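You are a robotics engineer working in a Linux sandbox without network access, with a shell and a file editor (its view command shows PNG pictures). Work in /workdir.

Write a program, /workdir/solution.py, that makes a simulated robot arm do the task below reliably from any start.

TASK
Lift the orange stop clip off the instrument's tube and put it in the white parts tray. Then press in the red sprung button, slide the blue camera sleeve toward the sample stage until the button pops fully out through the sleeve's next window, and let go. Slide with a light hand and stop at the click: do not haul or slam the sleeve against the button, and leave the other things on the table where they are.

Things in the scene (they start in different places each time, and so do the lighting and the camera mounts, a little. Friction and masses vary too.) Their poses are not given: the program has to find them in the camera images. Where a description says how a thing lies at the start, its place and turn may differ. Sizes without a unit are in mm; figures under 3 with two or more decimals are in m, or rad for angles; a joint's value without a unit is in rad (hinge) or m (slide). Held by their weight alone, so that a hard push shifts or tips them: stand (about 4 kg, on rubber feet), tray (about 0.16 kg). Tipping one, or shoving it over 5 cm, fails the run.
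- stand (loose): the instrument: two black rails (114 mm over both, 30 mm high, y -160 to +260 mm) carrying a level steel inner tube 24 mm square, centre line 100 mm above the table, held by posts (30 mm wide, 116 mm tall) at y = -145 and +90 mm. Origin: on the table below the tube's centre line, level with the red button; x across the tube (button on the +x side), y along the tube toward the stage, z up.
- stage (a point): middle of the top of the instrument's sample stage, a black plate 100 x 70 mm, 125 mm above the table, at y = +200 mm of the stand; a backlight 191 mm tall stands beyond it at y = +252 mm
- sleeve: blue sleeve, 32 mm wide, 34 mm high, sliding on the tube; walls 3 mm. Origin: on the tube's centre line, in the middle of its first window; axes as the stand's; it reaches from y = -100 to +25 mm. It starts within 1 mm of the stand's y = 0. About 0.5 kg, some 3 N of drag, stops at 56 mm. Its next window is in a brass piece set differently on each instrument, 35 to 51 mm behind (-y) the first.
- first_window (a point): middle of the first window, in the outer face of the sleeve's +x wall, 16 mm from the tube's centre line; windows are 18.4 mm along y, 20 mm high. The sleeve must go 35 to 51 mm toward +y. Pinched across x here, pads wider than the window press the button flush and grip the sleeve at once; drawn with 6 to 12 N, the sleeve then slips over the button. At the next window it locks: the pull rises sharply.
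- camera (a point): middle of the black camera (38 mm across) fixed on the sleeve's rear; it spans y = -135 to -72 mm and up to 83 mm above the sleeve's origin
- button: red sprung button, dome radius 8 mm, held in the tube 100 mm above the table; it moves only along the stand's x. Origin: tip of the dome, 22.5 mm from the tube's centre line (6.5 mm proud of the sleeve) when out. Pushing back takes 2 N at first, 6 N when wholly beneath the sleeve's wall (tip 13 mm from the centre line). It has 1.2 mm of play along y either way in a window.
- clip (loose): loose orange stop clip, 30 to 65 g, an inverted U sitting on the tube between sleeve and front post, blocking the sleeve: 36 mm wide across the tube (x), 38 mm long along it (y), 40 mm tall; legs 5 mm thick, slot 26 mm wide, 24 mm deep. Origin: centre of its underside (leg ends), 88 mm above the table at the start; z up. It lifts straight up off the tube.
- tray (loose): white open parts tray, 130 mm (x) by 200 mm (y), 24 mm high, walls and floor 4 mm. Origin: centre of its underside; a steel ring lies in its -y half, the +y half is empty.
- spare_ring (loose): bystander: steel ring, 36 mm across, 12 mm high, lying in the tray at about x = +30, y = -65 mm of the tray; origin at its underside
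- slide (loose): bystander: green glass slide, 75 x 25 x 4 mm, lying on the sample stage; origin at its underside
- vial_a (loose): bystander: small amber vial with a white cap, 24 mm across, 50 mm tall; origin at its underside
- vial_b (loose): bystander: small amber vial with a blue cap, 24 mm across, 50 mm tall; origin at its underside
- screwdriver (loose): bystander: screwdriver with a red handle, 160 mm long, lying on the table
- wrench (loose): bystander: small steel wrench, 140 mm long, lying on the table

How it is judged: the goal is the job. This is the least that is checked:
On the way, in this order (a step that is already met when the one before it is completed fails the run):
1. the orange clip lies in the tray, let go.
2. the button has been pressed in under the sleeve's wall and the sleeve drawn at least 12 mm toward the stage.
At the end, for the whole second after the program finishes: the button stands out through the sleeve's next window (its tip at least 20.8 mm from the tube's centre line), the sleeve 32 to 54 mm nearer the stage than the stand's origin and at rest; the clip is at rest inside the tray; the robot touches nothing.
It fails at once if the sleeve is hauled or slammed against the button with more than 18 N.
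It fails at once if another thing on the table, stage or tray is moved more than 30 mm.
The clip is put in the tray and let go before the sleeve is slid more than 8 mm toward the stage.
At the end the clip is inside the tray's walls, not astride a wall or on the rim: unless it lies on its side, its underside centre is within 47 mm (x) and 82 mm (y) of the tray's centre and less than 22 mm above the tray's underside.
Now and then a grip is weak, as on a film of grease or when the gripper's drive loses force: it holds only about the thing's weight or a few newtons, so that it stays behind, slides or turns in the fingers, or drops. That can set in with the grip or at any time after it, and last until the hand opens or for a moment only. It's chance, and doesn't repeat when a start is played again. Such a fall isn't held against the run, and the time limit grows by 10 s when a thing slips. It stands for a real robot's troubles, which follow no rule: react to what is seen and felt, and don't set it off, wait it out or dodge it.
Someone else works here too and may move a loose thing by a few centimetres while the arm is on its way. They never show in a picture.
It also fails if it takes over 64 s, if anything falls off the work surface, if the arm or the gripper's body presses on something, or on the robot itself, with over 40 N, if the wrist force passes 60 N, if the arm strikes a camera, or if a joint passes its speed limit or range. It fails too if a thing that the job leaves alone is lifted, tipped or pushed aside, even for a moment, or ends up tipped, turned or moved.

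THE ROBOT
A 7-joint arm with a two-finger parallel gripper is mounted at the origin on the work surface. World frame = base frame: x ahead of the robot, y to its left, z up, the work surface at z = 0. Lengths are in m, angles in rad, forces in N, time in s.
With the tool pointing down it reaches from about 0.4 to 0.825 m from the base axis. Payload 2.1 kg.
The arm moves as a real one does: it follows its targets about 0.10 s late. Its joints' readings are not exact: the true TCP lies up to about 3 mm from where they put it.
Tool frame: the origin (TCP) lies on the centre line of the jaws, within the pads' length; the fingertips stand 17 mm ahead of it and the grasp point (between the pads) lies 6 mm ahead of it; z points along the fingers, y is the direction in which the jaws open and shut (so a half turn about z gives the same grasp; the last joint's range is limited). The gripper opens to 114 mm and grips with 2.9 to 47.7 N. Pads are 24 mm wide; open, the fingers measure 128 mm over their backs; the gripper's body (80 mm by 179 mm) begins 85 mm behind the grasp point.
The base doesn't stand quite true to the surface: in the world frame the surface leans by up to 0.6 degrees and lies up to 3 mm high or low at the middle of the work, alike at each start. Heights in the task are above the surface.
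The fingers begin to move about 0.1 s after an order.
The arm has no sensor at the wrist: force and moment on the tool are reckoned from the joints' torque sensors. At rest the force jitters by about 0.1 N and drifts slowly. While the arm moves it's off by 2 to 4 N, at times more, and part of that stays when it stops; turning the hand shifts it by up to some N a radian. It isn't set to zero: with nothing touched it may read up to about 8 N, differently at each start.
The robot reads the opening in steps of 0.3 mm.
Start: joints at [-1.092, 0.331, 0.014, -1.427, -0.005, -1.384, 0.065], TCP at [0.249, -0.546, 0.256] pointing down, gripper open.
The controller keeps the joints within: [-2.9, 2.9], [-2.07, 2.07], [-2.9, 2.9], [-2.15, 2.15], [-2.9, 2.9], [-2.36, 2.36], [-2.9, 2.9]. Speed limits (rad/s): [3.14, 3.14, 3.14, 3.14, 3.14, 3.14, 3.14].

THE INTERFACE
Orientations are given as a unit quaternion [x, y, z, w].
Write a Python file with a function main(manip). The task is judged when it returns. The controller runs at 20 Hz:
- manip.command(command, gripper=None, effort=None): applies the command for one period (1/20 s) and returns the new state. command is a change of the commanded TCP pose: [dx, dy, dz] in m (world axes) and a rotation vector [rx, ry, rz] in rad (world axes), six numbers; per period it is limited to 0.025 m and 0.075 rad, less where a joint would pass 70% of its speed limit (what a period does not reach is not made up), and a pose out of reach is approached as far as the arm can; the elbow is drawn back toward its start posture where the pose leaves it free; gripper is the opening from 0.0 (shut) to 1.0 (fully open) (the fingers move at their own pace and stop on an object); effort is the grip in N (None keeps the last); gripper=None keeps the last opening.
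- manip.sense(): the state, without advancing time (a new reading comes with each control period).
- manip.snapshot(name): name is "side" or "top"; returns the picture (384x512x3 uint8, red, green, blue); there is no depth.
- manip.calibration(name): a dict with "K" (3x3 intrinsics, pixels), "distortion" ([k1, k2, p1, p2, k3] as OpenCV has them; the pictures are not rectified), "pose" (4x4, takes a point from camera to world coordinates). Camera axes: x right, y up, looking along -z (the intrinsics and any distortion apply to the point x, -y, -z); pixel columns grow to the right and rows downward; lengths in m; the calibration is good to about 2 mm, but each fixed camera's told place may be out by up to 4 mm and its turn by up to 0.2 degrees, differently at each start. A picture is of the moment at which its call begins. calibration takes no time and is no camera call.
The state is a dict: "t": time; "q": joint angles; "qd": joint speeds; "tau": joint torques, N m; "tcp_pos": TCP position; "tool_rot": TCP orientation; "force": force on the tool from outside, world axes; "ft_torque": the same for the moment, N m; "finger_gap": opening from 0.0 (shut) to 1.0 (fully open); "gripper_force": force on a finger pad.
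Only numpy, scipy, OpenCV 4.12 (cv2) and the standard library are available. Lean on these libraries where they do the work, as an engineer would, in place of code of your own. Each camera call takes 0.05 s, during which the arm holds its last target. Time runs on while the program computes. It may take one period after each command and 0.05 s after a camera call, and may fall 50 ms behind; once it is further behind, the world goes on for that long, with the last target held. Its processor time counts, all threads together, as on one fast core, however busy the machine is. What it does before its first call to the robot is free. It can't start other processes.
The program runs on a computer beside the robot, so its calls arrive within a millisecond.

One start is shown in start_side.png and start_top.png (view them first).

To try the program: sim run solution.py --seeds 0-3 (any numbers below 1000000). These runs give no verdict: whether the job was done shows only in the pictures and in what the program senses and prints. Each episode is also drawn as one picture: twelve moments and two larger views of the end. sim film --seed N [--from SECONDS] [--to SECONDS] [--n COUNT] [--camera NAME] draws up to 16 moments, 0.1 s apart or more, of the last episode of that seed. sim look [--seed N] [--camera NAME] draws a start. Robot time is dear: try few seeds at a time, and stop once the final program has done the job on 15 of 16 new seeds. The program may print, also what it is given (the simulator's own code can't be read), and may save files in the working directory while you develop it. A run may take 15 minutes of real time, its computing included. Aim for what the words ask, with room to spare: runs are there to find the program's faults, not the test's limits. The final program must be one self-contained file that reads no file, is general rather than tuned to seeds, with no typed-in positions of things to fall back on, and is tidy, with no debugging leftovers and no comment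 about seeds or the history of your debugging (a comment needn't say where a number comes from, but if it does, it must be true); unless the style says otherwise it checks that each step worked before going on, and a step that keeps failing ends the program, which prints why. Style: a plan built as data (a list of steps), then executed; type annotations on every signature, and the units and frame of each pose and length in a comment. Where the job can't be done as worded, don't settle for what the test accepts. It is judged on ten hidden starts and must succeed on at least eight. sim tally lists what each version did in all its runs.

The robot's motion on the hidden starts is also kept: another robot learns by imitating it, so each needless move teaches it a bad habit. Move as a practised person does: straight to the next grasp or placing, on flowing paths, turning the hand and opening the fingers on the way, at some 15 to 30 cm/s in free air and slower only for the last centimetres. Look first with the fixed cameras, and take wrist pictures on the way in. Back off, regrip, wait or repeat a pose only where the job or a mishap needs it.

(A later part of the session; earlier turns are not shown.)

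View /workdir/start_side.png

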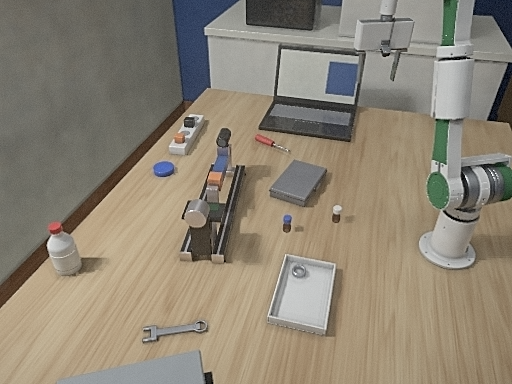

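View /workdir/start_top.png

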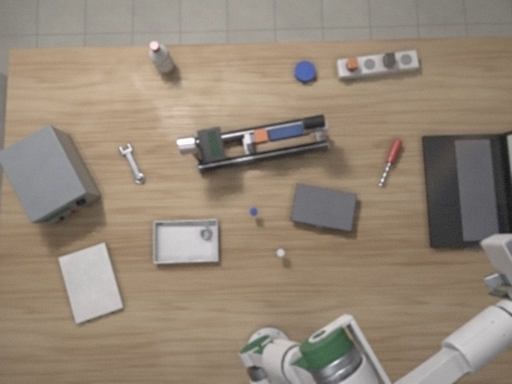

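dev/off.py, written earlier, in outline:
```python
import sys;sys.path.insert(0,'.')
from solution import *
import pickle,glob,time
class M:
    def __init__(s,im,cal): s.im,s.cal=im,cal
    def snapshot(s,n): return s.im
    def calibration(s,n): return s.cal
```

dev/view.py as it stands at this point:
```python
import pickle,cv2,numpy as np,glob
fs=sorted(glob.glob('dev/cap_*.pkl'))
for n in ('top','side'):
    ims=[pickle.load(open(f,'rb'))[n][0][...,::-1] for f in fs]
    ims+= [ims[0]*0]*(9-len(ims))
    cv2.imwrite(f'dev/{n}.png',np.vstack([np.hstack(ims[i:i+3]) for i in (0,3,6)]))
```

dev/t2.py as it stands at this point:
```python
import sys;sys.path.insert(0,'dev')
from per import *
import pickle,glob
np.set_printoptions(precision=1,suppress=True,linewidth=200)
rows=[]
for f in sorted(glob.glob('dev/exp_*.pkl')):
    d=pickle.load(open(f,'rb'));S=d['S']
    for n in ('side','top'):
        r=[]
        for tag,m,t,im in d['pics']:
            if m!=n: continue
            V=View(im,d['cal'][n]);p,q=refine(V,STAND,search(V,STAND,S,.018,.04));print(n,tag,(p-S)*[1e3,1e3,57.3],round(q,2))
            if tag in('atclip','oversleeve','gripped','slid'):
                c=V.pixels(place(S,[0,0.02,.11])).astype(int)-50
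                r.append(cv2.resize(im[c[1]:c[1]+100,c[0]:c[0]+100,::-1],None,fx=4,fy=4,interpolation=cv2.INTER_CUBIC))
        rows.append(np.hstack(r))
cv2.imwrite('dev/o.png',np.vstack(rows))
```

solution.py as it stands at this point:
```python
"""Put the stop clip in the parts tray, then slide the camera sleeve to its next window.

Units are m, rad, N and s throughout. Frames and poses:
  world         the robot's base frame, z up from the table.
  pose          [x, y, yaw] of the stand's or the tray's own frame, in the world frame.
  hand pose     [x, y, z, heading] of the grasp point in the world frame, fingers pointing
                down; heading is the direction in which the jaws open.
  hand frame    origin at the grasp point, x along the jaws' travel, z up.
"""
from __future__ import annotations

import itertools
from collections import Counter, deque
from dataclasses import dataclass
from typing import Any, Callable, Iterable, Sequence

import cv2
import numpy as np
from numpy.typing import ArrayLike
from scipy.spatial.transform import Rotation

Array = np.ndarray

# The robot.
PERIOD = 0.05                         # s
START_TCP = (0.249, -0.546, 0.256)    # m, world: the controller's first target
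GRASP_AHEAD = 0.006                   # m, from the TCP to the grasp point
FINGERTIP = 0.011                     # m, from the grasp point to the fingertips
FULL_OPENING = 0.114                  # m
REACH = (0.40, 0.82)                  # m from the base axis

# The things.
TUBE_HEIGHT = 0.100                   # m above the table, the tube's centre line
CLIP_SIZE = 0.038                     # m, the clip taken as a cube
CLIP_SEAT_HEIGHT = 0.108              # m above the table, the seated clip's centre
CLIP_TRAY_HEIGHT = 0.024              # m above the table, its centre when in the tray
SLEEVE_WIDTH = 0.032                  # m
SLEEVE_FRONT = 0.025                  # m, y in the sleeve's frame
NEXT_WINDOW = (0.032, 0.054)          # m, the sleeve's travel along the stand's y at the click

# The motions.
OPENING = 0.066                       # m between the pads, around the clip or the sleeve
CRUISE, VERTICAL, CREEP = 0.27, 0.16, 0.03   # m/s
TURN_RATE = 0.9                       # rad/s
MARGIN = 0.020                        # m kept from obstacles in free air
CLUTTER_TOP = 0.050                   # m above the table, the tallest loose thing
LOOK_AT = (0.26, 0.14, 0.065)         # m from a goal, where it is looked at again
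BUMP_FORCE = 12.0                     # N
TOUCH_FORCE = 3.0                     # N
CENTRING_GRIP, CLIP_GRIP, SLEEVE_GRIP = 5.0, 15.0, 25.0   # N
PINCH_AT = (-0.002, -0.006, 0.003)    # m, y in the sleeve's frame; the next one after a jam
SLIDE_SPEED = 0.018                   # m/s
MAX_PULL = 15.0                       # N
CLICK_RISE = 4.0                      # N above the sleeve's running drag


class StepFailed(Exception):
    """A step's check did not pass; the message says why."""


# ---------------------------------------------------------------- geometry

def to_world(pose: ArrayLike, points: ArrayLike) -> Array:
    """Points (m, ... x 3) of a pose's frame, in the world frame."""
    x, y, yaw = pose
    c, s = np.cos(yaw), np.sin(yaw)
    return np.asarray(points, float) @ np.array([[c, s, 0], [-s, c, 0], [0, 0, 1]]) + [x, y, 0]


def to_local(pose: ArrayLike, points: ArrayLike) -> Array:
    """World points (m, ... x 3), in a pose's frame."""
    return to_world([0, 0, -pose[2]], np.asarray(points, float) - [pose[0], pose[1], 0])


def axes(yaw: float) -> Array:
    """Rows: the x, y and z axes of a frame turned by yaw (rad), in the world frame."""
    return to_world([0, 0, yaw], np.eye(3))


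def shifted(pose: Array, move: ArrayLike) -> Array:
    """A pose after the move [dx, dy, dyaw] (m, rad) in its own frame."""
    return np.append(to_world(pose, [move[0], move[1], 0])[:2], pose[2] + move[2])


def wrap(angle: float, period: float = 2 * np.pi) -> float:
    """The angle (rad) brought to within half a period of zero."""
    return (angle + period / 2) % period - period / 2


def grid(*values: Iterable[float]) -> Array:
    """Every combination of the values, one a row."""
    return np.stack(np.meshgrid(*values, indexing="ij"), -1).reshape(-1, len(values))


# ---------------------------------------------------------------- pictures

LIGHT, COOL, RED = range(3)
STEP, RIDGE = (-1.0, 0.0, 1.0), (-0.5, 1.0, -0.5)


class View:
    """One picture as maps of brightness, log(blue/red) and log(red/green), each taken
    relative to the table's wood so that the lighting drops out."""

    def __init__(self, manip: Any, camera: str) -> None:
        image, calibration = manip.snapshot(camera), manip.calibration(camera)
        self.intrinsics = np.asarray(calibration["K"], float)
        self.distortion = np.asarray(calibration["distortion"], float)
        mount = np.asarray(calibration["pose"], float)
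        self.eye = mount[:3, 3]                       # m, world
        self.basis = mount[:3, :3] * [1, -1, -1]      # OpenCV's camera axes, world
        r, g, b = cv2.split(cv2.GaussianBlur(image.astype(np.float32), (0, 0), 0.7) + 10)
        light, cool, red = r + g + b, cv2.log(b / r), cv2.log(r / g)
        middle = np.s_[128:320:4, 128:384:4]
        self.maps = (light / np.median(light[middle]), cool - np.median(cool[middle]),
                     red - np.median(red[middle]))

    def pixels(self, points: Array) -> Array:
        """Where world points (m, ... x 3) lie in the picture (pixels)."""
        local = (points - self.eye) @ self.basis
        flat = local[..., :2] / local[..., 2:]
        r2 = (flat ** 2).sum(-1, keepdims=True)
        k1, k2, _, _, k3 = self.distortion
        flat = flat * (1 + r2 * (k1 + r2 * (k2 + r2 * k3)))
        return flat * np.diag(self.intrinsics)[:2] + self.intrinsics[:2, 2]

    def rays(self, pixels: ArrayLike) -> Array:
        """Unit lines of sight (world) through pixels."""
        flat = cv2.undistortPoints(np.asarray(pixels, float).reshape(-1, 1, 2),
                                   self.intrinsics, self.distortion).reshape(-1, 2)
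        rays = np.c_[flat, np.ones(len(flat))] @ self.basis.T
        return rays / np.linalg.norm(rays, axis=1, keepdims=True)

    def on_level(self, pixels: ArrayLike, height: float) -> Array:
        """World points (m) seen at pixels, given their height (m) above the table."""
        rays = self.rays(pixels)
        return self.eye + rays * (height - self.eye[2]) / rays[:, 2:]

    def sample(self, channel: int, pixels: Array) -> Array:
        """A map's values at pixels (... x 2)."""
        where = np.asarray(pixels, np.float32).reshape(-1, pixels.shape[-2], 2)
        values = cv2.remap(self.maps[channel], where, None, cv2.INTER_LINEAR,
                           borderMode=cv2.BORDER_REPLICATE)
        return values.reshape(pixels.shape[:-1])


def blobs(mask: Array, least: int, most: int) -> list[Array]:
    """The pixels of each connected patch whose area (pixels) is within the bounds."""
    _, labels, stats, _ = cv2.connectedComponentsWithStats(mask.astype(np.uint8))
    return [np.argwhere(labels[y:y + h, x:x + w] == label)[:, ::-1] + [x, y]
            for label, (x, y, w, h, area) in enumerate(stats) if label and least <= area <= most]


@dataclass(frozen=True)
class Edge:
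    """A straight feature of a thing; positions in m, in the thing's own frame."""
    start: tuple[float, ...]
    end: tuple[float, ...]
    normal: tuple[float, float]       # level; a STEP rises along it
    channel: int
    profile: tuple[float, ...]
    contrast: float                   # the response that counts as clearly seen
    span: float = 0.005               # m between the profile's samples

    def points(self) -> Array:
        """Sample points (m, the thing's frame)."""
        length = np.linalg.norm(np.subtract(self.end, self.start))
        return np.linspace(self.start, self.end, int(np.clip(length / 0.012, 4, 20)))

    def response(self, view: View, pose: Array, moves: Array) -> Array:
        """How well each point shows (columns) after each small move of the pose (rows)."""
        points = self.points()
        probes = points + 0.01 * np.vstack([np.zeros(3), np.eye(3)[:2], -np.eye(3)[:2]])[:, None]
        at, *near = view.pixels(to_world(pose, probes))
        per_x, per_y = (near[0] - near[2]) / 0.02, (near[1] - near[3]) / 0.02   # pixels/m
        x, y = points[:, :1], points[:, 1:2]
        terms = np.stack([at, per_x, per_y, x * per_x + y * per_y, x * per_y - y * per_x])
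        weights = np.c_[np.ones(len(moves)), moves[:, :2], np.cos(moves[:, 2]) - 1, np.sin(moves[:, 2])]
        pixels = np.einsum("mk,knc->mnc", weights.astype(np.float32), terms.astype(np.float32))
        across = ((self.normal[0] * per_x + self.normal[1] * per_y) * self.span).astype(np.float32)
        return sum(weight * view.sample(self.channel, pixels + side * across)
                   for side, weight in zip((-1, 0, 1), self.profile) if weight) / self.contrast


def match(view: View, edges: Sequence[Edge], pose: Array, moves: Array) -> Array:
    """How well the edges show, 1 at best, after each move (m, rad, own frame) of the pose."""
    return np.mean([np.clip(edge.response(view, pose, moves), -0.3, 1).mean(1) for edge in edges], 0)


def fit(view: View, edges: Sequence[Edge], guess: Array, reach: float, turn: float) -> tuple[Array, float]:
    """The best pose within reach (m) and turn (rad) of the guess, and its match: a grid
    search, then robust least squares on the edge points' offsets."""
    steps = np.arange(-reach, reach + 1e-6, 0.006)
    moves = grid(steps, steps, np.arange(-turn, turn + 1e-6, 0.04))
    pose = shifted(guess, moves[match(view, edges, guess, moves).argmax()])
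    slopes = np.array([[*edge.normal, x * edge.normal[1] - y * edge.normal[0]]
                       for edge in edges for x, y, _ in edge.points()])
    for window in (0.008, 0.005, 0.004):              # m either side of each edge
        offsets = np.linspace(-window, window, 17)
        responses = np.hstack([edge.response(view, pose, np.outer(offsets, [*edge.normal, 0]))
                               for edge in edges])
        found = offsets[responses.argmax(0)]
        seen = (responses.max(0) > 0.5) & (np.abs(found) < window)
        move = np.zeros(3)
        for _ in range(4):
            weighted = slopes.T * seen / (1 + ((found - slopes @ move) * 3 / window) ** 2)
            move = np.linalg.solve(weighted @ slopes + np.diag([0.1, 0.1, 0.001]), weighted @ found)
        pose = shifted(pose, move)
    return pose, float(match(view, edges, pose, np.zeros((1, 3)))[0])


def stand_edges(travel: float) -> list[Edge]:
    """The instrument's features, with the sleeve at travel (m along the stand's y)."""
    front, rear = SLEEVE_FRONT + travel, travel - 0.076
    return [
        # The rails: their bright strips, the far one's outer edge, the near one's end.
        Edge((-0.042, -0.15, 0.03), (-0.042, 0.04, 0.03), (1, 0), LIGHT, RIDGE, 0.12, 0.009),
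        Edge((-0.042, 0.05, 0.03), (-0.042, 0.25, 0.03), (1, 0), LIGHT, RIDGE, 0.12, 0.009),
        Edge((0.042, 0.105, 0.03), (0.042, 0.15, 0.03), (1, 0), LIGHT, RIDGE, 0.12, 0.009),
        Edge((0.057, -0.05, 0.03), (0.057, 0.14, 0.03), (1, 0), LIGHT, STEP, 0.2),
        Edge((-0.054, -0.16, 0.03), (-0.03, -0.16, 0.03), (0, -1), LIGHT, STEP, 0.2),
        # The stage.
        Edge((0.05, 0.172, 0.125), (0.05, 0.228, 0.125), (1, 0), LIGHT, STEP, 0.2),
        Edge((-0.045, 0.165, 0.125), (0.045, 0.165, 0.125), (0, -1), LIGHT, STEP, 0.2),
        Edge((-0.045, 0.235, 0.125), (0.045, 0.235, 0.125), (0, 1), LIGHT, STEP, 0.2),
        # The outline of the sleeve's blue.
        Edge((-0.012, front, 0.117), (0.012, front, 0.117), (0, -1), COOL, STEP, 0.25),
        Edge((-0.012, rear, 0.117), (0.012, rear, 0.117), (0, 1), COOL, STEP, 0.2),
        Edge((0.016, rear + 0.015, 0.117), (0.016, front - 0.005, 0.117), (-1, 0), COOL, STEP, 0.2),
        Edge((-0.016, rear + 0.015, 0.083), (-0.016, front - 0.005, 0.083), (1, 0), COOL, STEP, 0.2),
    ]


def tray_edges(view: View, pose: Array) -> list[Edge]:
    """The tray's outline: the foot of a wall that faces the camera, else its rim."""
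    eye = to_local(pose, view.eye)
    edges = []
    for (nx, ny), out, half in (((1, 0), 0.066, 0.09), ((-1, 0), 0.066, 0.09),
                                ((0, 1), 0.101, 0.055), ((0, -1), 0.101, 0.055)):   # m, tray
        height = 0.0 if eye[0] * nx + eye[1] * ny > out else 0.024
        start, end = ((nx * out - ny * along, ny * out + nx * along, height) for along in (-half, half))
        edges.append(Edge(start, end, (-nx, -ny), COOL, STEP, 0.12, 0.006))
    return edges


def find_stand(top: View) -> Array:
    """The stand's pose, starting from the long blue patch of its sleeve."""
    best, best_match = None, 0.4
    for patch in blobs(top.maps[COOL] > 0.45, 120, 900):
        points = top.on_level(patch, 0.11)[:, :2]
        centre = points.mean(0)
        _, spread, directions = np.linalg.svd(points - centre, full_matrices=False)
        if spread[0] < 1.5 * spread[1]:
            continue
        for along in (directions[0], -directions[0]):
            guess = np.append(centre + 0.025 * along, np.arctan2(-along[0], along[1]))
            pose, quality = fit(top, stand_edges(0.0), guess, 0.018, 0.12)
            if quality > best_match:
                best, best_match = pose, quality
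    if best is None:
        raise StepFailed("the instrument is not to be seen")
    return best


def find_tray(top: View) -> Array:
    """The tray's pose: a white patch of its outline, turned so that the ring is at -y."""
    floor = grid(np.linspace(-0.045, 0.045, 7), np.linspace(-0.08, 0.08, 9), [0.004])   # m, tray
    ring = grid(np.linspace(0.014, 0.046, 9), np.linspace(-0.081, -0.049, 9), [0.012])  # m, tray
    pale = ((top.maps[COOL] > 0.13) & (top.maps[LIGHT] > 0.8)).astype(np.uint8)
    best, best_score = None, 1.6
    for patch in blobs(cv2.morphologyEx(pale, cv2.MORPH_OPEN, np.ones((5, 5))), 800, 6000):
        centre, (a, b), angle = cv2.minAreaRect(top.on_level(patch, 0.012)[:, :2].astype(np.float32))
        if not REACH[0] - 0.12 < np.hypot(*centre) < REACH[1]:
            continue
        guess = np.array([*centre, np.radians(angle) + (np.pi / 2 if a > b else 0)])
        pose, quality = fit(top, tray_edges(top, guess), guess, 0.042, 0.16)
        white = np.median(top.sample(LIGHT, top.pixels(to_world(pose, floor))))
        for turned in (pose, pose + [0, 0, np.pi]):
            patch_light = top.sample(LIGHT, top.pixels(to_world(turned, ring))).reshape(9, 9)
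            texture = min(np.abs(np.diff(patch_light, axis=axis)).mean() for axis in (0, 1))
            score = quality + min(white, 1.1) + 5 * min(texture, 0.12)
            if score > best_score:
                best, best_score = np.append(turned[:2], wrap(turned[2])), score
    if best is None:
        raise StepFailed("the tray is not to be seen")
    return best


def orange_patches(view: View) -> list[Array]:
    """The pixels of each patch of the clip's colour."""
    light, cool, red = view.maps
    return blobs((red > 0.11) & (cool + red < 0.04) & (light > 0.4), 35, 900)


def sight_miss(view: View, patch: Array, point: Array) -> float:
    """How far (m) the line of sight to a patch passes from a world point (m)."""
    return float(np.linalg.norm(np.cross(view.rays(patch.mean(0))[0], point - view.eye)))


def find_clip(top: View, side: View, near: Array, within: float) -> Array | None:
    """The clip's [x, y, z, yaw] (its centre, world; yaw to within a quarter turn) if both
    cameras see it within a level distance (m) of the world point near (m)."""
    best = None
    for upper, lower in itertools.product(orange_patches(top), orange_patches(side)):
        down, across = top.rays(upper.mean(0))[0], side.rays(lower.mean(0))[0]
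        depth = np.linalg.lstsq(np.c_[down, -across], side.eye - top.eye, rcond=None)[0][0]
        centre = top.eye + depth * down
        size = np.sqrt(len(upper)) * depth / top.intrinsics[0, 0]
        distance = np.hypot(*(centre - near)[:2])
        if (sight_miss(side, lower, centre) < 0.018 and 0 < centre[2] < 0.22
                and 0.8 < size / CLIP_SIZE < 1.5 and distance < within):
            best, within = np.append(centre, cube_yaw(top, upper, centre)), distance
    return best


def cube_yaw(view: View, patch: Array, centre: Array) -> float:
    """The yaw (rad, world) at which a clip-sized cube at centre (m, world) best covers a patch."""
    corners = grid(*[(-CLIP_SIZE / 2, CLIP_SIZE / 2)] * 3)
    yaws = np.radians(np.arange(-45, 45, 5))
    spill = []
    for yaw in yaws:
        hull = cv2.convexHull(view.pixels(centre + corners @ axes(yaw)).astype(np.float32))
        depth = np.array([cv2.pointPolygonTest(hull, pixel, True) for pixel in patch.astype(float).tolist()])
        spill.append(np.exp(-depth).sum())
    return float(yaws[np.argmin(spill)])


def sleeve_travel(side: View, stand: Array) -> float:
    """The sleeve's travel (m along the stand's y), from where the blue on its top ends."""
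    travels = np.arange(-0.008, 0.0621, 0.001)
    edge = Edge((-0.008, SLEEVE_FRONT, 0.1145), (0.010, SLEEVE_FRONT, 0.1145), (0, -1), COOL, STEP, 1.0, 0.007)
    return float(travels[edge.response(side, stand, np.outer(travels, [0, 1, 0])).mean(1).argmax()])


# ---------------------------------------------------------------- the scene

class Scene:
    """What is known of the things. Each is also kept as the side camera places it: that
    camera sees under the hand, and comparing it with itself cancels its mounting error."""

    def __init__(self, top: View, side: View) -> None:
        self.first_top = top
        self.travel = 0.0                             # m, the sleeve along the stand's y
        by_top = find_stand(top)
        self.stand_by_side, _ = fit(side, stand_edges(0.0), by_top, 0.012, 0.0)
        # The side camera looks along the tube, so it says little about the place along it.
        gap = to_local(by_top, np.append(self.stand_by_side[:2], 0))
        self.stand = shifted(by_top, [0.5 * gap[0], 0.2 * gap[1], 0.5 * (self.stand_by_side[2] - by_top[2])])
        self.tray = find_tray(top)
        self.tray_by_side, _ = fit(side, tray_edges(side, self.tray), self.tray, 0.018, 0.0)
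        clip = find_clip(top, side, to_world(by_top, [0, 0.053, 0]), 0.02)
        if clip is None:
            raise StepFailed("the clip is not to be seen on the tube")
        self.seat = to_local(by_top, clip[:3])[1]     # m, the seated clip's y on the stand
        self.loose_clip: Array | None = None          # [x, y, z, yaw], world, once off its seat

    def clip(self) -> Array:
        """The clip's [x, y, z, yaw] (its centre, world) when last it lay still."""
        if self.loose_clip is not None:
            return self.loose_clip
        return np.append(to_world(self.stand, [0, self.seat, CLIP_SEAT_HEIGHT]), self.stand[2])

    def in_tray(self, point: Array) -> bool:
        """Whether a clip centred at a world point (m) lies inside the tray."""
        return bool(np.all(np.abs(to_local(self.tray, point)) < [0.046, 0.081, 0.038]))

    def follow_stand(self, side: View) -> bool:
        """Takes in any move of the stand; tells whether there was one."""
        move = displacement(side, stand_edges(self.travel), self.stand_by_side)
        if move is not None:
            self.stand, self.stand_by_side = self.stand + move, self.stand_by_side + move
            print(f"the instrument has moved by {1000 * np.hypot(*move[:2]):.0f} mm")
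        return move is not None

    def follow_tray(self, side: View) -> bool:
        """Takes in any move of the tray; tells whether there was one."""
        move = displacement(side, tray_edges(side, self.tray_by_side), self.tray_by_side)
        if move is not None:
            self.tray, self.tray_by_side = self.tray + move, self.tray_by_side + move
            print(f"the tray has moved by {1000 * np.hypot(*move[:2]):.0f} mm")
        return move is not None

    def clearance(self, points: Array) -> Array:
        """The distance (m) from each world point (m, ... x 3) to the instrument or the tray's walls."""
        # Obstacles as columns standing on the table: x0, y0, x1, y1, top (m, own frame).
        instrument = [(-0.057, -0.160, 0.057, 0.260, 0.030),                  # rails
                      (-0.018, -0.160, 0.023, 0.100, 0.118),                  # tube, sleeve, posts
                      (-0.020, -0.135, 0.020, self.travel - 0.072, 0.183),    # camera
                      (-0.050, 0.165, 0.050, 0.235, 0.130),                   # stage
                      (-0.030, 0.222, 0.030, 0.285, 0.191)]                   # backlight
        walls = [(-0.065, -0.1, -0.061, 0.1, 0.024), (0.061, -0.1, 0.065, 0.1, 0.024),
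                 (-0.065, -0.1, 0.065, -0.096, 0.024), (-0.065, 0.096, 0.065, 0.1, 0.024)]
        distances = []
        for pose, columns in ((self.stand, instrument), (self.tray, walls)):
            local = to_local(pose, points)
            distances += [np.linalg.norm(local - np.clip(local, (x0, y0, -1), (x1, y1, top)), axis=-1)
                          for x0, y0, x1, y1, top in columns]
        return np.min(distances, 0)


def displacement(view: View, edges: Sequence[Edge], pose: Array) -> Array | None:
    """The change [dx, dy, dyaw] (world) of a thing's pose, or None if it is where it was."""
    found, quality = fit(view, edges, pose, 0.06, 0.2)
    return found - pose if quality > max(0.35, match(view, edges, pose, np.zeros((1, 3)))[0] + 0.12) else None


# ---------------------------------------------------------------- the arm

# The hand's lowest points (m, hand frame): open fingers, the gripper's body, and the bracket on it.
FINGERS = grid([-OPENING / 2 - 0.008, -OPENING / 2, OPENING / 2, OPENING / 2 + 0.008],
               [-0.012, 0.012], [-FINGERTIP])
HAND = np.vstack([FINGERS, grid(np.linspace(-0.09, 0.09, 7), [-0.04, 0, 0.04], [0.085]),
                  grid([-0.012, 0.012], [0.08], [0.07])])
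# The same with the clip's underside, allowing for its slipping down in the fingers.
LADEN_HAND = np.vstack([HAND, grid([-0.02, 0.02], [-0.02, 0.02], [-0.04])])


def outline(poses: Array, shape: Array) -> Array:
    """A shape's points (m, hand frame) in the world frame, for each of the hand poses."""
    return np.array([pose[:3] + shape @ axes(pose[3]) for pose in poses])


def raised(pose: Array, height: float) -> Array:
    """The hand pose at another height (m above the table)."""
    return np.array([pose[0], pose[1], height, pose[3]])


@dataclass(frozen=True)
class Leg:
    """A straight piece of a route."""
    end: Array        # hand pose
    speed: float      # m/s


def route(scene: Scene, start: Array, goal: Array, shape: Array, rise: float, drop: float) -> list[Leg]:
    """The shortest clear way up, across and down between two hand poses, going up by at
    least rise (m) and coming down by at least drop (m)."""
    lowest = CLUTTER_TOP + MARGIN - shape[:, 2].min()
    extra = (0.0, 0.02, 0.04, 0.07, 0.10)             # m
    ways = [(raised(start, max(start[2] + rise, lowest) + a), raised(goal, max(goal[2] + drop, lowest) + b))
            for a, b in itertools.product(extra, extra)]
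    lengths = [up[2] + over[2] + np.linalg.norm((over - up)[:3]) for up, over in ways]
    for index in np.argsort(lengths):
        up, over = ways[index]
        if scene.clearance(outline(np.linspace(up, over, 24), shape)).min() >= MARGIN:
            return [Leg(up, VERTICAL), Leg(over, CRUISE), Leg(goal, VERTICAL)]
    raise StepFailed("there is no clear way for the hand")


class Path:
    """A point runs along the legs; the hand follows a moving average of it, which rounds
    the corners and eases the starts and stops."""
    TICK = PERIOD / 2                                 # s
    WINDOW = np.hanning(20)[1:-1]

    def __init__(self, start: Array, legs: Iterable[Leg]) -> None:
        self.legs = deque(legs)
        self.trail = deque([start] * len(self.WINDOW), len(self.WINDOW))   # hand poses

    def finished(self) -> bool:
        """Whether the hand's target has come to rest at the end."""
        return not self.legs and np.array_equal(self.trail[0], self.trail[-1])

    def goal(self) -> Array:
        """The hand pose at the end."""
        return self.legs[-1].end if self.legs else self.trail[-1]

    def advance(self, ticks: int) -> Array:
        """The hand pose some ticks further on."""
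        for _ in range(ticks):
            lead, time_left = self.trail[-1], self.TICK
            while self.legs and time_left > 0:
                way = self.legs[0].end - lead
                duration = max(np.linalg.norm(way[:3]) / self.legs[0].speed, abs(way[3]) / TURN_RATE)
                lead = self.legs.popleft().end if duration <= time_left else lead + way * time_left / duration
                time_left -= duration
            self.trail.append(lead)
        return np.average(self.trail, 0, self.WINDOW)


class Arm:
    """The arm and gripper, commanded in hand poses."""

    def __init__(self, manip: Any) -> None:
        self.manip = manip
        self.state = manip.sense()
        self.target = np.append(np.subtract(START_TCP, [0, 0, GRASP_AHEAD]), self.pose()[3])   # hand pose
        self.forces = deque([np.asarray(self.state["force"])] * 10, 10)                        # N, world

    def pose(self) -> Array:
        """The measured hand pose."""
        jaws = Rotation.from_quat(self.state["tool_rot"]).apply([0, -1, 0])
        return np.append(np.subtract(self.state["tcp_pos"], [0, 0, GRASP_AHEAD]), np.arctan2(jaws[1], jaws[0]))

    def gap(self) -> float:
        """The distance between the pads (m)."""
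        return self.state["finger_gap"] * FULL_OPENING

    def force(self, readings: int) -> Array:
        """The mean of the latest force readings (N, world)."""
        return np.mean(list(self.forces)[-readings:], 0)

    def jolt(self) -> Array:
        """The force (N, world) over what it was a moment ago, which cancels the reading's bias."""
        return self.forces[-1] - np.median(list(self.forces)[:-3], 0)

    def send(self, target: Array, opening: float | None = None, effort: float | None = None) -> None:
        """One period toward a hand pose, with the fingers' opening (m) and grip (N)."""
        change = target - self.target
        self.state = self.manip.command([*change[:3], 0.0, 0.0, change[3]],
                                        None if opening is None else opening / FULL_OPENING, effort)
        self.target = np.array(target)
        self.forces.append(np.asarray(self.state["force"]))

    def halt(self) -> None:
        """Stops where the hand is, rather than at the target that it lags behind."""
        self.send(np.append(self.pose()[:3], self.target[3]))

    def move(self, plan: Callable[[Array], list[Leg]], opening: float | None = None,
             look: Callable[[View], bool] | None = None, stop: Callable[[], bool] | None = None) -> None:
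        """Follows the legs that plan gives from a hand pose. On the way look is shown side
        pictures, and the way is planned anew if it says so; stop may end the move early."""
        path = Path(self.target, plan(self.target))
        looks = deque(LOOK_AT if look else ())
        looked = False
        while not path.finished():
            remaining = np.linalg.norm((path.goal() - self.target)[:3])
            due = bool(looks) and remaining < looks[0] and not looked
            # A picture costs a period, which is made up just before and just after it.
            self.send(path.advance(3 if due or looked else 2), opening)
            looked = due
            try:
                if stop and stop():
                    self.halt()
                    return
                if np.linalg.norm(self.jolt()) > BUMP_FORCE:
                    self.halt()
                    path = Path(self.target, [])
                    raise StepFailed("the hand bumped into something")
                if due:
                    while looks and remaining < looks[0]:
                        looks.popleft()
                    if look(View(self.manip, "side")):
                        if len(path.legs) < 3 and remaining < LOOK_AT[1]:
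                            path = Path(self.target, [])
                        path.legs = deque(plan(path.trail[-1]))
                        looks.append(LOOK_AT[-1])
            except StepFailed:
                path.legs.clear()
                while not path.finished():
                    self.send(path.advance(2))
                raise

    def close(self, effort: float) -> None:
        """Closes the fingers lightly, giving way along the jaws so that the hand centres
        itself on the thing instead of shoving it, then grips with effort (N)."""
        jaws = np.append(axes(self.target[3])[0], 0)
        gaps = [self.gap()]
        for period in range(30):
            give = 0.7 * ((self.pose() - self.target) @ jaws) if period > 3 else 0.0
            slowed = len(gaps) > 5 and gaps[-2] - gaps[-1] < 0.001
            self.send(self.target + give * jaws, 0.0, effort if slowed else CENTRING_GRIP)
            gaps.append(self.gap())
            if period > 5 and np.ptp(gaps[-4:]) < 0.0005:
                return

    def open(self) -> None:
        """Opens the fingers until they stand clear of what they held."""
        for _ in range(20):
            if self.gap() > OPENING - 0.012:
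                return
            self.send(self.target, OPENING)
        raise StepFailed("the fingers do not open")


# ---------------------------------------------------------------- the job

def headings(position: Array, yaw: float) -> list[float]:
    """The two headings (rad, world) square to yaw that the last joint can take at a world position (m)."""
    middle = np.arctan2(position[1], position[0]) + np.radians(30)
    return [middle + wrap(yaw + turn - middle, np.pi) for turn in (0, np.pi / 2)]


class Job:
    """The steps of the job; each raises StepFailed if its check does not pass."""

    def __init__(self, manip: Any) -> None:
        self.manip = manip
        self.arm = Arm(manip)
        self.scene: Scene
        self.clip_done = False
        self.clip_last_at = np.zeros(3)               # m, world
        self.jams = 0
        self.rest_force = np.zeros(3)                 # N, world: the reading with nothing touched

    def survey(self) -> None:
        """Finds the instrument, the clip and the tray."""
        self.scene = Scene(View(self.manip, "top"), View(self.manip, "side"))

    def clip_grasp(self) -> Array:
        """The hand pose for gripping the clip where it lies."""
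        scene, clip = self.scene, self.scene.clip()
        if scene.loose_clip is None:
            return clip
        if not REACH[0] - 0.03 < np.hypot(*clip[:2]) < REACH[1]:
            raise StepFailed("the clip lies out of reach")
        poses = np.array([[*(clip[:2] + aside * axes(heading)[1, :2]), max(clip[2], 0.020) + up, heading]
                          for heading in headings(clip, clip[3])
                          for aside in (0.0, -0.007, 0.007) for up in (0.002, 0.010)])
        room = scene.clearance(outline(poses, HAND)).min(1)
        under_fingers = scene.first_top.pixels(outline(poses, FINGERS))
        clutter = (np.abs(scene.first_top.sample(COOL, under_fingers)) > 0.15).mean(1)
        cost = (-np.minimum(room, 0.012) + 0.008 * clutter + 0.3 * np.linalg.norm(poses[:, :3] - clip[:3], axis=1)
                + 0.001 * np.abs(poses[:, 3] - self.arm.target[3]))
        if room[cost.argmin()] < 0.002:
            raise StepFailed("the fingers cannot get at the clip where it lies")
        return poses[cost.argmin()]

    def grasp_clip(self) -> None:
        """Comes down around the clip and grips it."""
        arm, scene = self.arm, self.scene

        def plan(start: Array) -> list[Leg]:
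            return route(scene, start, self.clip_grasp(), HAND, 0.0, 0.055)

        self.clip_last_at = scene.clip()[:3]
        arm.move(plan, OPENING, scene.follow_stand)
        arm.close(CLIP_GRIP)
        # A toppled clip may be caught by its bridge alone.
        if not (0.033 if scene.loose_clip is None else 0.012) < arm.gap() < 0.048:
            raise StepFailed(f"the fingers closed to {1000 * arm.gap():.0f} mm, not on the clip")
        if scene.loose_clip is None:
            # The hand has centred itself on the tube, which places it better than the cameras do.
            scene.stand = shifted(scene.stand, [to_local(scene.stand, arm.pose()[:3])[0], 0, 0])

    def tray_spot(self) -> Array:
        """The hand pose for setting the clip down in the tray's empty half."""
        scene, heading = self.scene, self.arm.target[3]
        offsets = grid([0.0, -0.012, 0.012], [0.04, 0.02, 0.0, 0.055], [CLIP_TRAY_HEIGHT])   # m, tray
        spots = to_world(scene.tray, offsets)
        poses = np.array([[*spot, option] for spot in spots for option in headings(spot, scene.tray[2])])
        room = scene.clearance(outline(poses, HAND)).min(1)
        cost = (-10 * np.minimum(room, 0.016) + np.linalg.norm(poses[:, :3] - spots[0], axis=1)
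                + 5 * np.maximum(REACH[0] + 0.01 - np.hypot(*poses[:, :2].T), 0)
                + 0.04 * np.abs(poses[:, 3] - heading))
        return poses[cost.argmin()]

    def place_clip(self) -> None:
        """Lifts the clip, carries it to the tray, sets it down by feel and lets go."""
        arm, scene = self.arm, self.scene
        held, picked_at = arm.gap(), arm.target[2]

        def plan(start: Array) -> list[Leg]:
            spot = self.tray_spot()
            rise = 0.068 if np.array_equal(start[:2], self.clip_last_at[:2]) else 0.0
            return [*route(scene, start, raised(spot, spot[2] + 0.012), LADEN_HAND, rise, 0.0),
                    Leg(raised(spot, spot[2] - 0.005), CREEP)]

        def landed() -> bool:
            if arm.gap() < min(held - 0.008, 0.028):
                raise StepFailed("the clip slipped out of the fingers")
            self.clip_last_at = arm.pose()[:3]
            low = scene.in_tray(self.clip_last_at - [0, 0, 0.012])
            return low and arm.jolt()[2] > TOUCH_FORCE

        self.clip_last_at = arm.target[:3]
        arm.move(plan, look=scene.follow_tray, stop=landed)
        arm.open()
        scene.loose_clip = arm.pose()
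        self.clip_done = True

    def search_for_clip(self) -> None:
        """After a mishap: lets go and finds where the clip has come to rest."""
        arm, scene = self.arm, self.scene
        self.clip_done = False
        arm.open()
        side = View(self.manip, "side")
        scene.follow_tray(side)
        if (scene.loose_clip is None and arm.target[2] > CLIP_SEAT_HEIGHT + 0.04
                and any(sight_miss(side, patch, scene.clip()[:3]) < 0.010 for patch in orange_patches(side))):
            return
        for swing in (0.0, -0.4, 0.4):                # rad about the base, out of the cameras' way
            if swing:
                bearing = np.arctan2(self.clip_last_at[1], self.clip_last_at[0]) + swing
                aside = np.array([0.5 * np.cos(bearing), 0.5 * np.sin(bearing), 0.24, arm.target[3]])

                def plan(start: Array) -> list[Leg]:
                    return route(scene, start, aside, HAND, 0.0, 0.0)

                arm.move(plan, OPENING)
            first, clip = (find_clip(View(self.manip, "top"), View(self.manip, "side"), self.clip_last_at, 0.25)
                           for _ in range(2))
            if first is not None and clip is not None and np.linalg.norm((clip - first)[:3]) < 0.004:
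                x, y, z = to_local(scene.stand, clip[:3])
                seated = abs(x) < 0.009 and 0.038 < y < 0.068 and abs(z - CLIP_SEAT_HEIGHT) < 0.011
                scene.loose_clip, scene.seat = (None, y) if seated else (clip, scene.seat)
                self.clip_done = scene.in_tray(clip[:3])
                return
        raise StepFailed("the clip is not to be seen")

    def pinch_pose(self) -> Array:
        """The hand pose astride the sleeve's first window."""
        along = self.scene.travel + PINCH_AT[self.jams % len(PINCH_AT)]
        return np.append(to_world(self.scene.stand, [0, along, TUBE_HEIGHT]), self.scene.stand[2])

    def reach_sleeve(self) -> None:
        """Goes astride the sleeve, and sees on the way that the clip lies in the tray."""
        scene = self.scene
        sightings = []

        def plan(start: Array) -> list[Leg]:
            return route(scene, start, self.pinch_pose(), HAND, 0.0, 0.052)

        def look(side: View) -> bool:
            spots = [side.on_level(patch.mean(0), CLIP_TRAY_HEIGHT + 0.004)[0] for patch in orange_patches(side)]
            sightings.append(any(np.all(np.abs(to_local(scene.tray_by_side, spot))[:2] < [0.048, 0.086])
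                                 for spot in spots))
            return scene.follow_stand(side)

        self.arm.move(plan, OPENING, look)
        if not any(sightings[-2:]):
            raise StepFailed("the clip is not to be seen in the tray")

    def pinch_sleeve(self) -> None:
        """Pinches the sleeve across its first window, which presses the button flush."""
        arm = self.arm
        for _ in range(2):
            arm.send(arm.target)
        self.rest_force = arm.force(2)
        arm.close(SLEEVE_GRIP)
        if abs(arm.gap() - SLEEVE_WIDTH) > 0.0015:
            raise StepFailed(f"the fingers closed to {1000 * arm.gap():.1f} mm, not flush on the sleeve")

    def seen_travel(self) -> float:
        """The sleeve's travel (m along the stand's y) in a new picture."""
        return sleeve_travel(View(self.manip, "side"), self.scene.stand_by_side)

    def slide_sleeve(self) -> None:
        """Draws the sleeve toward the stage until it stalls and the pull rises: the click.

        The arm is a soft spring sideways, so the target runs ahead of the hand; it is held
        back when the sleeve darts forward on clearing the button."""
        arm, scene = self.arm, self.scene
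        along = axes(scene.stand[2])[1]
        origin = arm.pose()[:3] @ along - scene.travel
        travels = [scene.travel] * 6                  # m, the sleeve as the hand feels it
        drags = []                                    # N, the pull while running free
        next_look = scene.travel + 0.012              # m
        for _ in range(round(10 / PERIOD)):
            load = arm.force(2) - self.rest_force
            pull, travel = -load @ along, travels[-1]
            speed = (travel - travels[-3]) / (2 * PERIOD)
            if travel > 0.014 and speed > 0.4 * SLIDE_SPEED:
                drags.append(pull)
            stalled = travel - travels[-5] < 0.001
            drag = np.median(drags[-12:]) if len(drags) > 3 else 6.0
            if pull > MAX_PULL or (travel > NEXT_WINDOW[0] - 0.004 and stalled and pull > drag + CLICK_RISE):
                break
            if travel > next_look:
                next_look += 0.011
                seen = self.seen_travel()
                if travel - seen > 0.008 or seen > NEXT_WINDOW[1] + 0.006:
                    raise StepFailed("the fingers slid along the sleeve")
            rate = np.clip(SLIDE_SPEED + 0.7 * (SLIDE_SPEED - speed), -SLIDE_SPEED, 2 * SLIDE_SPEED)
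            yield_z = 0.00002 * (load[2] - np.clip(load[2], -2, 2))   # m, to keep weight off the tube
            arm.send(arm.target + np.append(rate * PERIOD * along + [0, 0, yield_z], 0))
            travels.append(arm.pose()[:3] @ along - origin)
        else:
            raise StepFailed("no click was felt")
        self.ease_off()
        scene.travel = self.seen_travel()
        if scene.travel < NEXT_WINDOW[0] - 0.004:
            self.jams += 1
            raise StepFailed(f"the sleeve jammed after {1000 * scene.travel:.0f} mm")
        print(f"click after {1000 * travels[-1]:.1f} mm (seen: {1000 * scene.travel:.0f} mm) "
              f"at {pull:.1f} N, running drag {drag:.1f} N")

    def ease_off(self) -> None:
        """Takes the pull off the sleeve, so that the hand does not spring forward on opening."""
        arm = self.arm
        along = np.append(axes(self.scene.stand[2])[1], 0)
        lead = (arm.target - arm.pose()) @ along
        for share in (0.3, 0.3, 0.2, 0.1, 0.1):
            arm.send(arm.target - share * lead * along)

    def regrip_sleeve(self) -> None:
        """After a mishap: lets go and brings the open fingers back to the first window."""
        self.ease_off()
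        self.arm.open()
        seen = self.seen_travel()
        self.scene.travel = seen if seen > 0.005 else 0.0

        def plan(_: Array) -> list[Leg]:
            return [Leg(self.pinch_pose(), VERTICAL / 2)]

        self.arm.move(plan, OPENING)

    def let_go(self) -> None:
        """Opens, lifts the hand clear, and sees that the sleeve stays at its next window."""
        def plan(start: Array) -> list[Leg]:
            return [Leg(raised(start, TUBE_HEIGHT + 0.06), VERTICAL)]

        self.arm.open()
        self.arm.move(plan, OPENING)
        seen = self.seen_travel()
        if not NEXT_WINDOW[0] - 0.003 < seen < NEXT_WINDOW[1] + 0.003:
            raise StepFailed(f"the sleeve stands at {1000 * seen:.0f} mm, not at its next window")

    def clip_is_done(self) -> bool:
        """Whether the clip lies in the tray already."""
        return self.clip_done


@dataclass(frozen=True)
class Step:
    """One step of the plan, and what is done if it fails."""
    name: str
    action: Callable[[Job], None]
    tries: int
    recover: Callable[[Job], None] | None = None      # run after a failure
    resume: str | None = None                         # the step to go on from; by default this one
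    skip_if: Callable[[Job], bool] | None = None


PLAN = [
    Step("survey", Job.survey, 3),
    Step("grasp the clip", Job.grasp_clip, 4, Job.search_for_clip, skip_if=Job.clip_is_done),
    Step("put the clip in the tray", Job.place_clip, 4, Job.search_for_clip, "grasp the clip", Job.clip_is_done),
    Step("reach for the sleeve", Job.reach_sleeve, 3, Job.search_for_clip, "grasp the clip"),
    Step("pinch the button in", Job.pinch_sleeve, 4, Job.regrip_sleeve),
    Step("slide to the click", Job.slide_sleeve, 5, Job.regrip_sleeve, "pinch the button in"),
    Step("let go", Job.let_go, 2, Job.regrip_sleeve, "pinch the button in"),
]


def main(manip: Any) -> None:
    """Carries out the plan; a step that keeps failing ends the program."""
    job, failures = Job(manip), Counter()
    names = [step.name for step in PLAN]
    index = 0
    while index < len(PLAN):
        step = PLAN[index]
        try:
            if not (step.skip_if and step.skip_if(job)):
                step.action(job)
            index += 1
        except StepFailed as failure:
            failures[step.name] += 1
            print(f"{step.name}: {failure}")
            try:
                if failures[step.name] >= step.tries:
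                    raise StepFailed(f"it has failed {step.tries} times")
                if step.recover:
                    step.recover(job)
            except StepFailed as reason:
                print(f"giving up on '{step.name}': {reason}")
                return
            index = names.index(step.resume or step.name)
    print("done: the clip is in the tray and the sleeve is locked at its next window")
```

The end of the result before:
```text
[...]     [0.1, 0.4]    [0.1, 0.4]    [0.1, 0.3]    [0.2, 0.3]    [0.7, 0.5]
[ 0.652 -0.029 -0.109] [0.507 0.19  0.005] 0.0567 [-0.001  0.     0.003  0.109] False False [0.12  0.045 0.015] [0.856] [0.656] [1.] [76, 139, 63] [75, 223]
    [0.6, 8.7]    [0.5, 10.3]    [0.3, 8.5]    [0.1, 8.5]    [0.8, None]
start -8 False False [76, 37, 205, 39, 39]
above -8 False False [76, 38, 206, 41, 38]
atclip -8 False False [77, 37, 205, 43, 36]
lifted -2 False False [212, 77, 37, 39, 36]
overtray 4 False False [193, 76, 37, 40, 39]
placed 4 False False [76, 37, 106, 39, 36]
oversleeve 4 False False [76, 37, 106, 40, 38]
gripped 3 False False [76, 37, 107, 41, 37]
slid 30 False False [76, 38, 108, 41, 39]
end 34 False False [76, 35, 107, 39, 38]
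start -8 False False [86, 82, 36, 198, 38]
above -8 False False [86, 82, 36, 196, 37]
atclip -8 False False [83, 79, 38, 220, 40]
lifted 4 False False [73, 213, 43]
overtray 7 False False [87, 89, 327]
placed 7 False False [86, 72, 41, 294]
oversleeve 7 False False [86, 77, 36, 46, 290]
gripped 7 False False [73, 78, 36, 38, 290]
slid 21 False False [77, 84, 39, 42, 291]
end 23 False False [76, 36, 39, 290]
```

```bash
cd /workdir; cat > dev/ed.py <<'E'
def edit(pairs,f='/workdir/solution.py'):
    s=open(f).read()
    for a,b in pairs:
        if isinstance(a,tuple):
            assert s.count(a[0])==1,(s.count(a[0]),a[0]); i=s.index(a[0]);j=s.index(a[1],i);s=s[:i]+b+s[j:]
        else:
            assert s.count(a)==1,(s.count(a),a); s=s.replace(a,b)
    open(f,'w').write(s)
E
cat > dev/e1.py <<'E'
from ed import edit
edit([
(("def find_clip(","def sleeve_travel("),'''def find_clip(top: View, side: View, near: Array, within: float, decoys: Sequence[Array]) -> Array | None:
    """The clip's [x, y, z, yaw] (its centre, world; yaw to within a quarter turn) if both
    cameras see it within a level distance (m) of the world point near (m). Decoys are the
    top camera's pixels at which other orange things lie."""
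    best = None
    uppers = [patch for patch in orange_patches(top)
              if all(np.linalg.norm(patch.mean(0) - decoy) > 4 for decoy in decoys)]
    for upper, lower in itertools.product(uppers, orange_patches(side)):
        down, across = top.rays(upper.mean(0))[0], side.rays(lower.mean(0))[0]
        depth = np.linalg.lstsq(np.c_[down, -across], side.eye - top.eye, rcond=None)[0][0]
        centre = top.eye + depth * down
        size = np.sqrt(len(upper)) * depth / top.intrinsics[0, 0]
        distance = np.hypot(*(centre - near)[:2])
        if (sight_miss(side, lower, centre) < 0.018 and 0 < centre[2] < 0.22
                and 0.7 < size / CLIP_SIZE < 1.5 and distance < within):
            best, within = np.append(centre, square_yaw(top, centre)), distance
    return best


def square_yaw(top: View, centre: Array) -> float:
    """The yaw (rad, world) of the orange square around a world point (m), from its edges' directions."""
    steps = np.linspace(-0.034, 0.034, 35)            # m
    patch = top.sample(RED, top.pixels(centre + grid(steps, steps, [0.0]))).reshape(35, 35)
    by_x, by_y = np.gradient(cv2.GaussianBlur(np.maximum(patch, 0), (0, 0), 1.0))
    return float(np.angle(np.sum((by_x ** 2 + by_y ** 2) * np.exp(4j * np.arctan2(by_y, by_x)))) / 4)


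'''),
(("class Scene:","    def clip(self)"),'''class Scene:
    """What is known of the things. The stand and the tray are also kept as each camera places
    them, since comparing a camera with itself cancels the error in its mounting."""

    def __init__(self, top: View, side: View) -> None:
        self.first_top = top
        self.travel = 0.0                             # m, the sleeve along the stand's y
        self.stand_by_top = by_top = find_stand(top)
        self.stand_by_side, _ = fit(side, stand_edges(0.0), by_top, 0.012, 0.0)
        # The side camera looks along the tube, so it says little about the place along it.
        across = to_local(by_top, np.append(self.stand_by_side[:2], 0))[0]
        self.stand = shifted(by_top, [across / 2, 0, (self.stand_by_side[2] - by_top[2]) / 2])
        self.tray = find_tray(top)
        self.tray_by_side, _ = fit(side, tray_edges(side, self.tray), self.tray, 0.018, 0.0)
        clip = find_clip(top, side, to_world(by_top, [0, np.mean(CLIP_SEAT), 0]), 0.02, [])
        if clip is None:
            raise StepFailed("the clip is not to be seen on the tube")
        self.seat = to_local(by_top, clip[:3])[1]     # m, the seated clip's y on the stand
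        self.loose_clip: Array | None = None          # [x, y, z, yaw], world, once off its seat
        self.decoys = [patch.mean(0) for patch in orange_patches(top) if sight_miss(top, patch, clip[:3]) > 0.02]

'''),
(("    def follow_stand(","    def follow_tray("),'''    def follow_stand(self, top: View) -> bool:
        """Takes in any move of the stand; tells whether there was one."""
        move = displacement(top, stand_edges(self.travel), self.stand_by_top)
        if move is not None:
            self.stand, self.stand_by_top, self.stand_by_side = (
                pose + move for pose in (self.stand, self.stand_by_top, self.stand_by_side))
            print(f"the instrument has moved by {1000 * np.hypot(*move[:2]):.0f} mm")
        return move is not None

'''),
("CLIP_SEAT_HEIGHT = 0.108 ","CLIP_SEAT = (0.038, 0.068)            # m, the seated clip's centre along the stand's y\nCLIP_SEAT_HEIGHT = 0.108 "),
("0.038 < y < 0.068","CLIP_SEAT[0] < y < CLIP_SEAT[1]"),
("look: Callable[[View], bool] | None","look: Callable[[], bool] | None"),
("On the way look is shown side\n        pictures, and the way is planned anew if it says so;","On the way look takes a\n        picture, and the way is planned anew if it says so;"),
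('if look(View(self.manip, "side")):','if look():'),
("arm.move(plan, OPENING, scene.follow_stand)","arm.move(plan, OPENING, self.look_at_stand)"),
("look=scene.follow_tray","look=self.look_at_tray"),
("    def clip_grasp(self)",'''    def look_at_stand(self) -> bool:
        """Whether a new picture shows that the stand has moved."""
        return self.scene.follow_stand(View(self.manip, "top"))

    def look_at_tray(self) -> bool:
        """Whether a new picture, from the camera that sees under the hand, shows that the tray has moved."""
        return self.scene.follow_tray(View(self.manip, "side"))

    def clip_grasp(self)'''),
('''find_clip(View(self.manip, "top"), View(self.manip, "side"), self.clip_last_at, 0.25)
                           for _ in range(2))''','''find_clip(View(self.manip, "top"), View(self.manip, "side"),
                                     self.clip_last_at, 0.3, scene.decoys) for _ in range(2))'''),
(("    def reach_sleeve(","    def pinch_sleeve("),'''    def reach_sleeve(self) -> None:
        """Goes astride the sleeve, and sees that the clip lies in the tray before touching it."""
        scene = self.scene

        def plan(start: Array) -> list[Leg]:
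            return route(scene, start, self.pinch_pose(), HAND, 0.0, 0.052)

        self.arm.move(plan, OPENING, self.look_at_stand)
        side = View(self.manip, "side")
        scene.follow_tray(side)
        spots = [side.on_level(patch.mean(0), CLIP_TRAY_HEIGHT + 0.004)[0] for patch in orange_patches(side)]
        if not any(np.all(np.abs(to_local(scene.tray_by_side, spot))[:2] < [0.048, 0.086]) for spot in spots):
            raise StepFailed("the clip is not to be seen in the tray")
        self.travel_zero = sleeve_travel(side, scene.stand_by_side)

'''),
("        self.jams = 0\n","        self.jams = 0\n        self.travel_zero = 0.0                        # m, the travel that is seen before any slide\n"),
('self.scene.stand_by_side)\n\n    def slide','self.scene.stand_by_side) - self.travel_zero\n\n    def slide'),
("np.arange(-0.008, 0.0621, 0.001)","np.arange(-0.015, 0.0751, 0.001)"),
('''        for _ in range(2):
            arm.send(arm.target)
        self.rest_force''','''        arm.send(arm.target)
        self.rest_force'''),
])
E
cd dev; python3 e1.py; cd ..; cat > dev/off2.py <<'E'
import sys;sys.path.insert(0,'dev')
from off import *
for f in sorted(glob.glob('dev/cap_*.pkl')):
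    d=pickle.load(open(f,'rb'));top,side=V(d['top'][0],d['topc']),V(d['side'][0],d['sidec'])
    s=Scene(top,side);print(find_clip(top,side,s.clip()[:3],.1,s.decoys)-s.clip())
for f in sorted(glob.glob('dev/exp_*.pkl')):
    d=pickle.load(open(f,'rb'));P=d['pics'];s=Scene(V(P[0][3],d['cal']['top']),V(P[1][3],d['cal']['side']))
    for tag,n,t,im in P[:14]:
        if n=='top':
            v=V(im,d['cal'][n]);print(tag,s.follow_stand(v),match(v,stand_edges(0),s.stand_by_top,Z),end=' ')
            for mv in ([.03,0,0],[0,.03,0],[0,-.04,.1],[.02,.02,-.15],[0,.012,0],[0,-.007,0]):
                x=displacement(v,stand_edges(0),s.stand_by_top+mv);print(None if x is None else round(float(np.hypot(*(x+mv)[:2])*1e3),1),end=' ')
            print()
E
python3 dev/off2.py
cat > dev/harness.py <<'E'

# ---- dev harness
import pickle as _pk, time as _time, inspect as _ins, traceback as _tb
_main=main
class _Rec:
    def __init__(s,m): s.m=m;s.log=[];s.pics=[];s.job=None;s.cmd=np.array(START_TCP);s.hook=None
    def sense(s): return s.m.sense()
    def calibration(s,n): return s.m.calibration(n)
    def _tag(s):
        f=_ins.currentframe();t=[]
        while f:
            if isinstance(f.f_locals.get('self'),Job): s.job=f.f_locals['self'];t.append(f.f_code.co_name)
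            f=f.f_back
        return t[-1] if t else 'extra'
    def snapshot(s,n):
        t=s.m.sense()['t'];im=s.m.snapshot(n);s.pics.append((s._tag(),n,t,im));return im
    def command(s,c,g=None,e=None):
        tag=s._tag()
        if s.hook: c,g,e=s.hook(s,tag,c,g,e)
        st=s.m.command(c,g,e);s.cmd=s.cmd+np.array(c[:3]);s.log.append(dict(st,cmd=s.cmd,tag=tag));return st
def main(manip):
    r=_Rec(manip);r.hook=globals().get('HOOK')
    try:
        _main(r)
        if 'AFTER' in globals(): AFTER(r)
    except Exception: _tb.print_exc(file=__import__('sys').stdout)
    sc=r.job.scene;name=f'/workdir/dev/log_{sc.stand_by_top[0]:.2f}_{sc.stand_by_top[1]:.2f}_{sc.tray[1]:.2f}.pkl'
    print(name,'felt-top',(to_local(sc.stand_by_top,[*sc.stand[:2],0])[0]*1e3).round(1),'side-top',(to_local(sc.stand_by_top,[*sc.stand_by_side[:2],0])[:2]*1e3).round(1))
    _pk.dump(dict(log=r.log,pics=r.pics,S=sc.stand,T=sc.tray,cal={n:manip.calibration(n) for n in('top','side')}),open(name,'wb'))
E
cat > dev/touch.py <<'E'
def AFTER(r):
    job=r.job;arm=job.arm;S=job.scene.stand;ey=axes(S[2])[1]
    def go(p,v): arm.move(lambda s:[Leg(np.append(to_world(S,p),S[2]),v)],0.0)
    go([0,.125,.165],.15);go([0,.125,.122],.1)
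    arm.send(arm.target);f0=arm.force(2)
    for i in range(70):
        arm.send(arm.target+np.append(ey*.001,0))
        if -(arm.force(2)-f0)@ey>3.5: break
    print('touch y error (true-est, mm)',round(to_local(S,arm.pose()[:3])[1]*1e3-153,1))
E
cat solution.py dev/harness.py dev/touch.py > dev/run.py; sim run dev/run.py --seeds 0-2
```

```text
[ 0.006 -0.001  0.001  0.002]
[-0.003 -0.     0.006  0.058]
[-0.002 -0.     0.011  0.081]
[ 0.002 -0.     0.001  0.008]
[ 0.002 -0.    -0.     0.031]
[ 0.003 -0.001  0.003  0.022]
[-0.003  0.     0.008  0.009]
[-0.001  0.     0.003  0.056]
start False [0.873] 0.2 0.1 0.1 0.1 0.0 0.0 
above False [0.643] 0.2 0.2 0.1 0.1 0.2 None 
atclip False [0.66] 0.6 0.6 0.4 0.6 0.7 None 
lifted False [0.645] 0.4 0.4 0.4 0.5 0.4 None 
overtray False [0.871] 0.1 0.2 0.1 0.1 0.2 0.1 
placed False [0.872] 0.1 0.1 0.1 0.0 0.0 0.1 
oversleeve False [0.625] 0.1 0.1 0.1 0.1 0.1 None 
start False [0.833] 0.1 0.2 0.2 0.1 0.1 None 
above False [0.729] 0.2 0.1 0.1 0.2 0.1 None 
atclip False [0.65] 0.4 0.4 0.3 0.3 0.3 None 
lifted False [0.743] 1.4 1.4 1.5 1.4 1.6 None 
overtray False [0.863] 0.8 0.7 0.9 0.9 1.1 None 
placed False [0.864] 0.9 1.2 1.2 1.3 1.2 None 
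oversleeve False [0.558] 0.7 0.6 0.9 1.0 None None 
seed 0: ran (18.31 s, 0.06 s of it while the program computed)
  peaks (forces smoothed over 0.04 s; joint_speed as a share of its limit): {'wrist_N': 12.97, 'joint_speed': 0.31}
  printed:
    click after 46.8 mm (seen: 47 mm) at 8.1 N, running drag 3.6 N
    done: the clip is in the tray and the sleeve is locked at its next window
    touch y error (true-est, mm) -24.0
    /workdir/dev/log_0.64_-0.16_-0.26.pkl felt-top -3.3 side-top [-6.6  3.4]
seed 1: ran (19.61 s, 0.06 s of it while the program computed)
  peaks (forces smoothed over 0.04 s; joint_speed as a share of its limit): {'wrist_N': 15.82, 'joint_speed': 0.37}
  printed:
    click after 40.0 mm (seen: 39 mm) at 9.2 N, running drag 4.6 N
    done: the clip is in the tray and the sleeve is locked at its next window
    touch y error (true-est, mm) -17.6
    /workdir/dev/log_0.59_0.10_0.28.pkl felt-top 4.3 side-top [  2.9 -10.7]
seed 2: ran (21.21 s, 0.06 s of it while the program computed)
  peaks (forces smoothed over 0.04 s; joint_speed as a share of its limit): {'wrist_N': 13.08, 'joint_speed': 0.34}
  printed:
    click after 42.1 mm (seen: 42 mm) at 8.0 N, running drag 3.8 N
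    done: the clip is in the tray and the sleeve is locked at its next window
    touch y error (true-est, mm) 0.7
    /workdir/dev/log_0.60_-0.15_0.23.pkl felt-top -1.5 side-top [ 0.4 -0.2]
seed 0 drawn, picture: /workdir/pics/film_13_0.png
seed 1 drawn, picture: /workdir/pics/film_13_1.png
seed 2 drawn, picture: /workdir/pics/film_13_2.png
3 run
```

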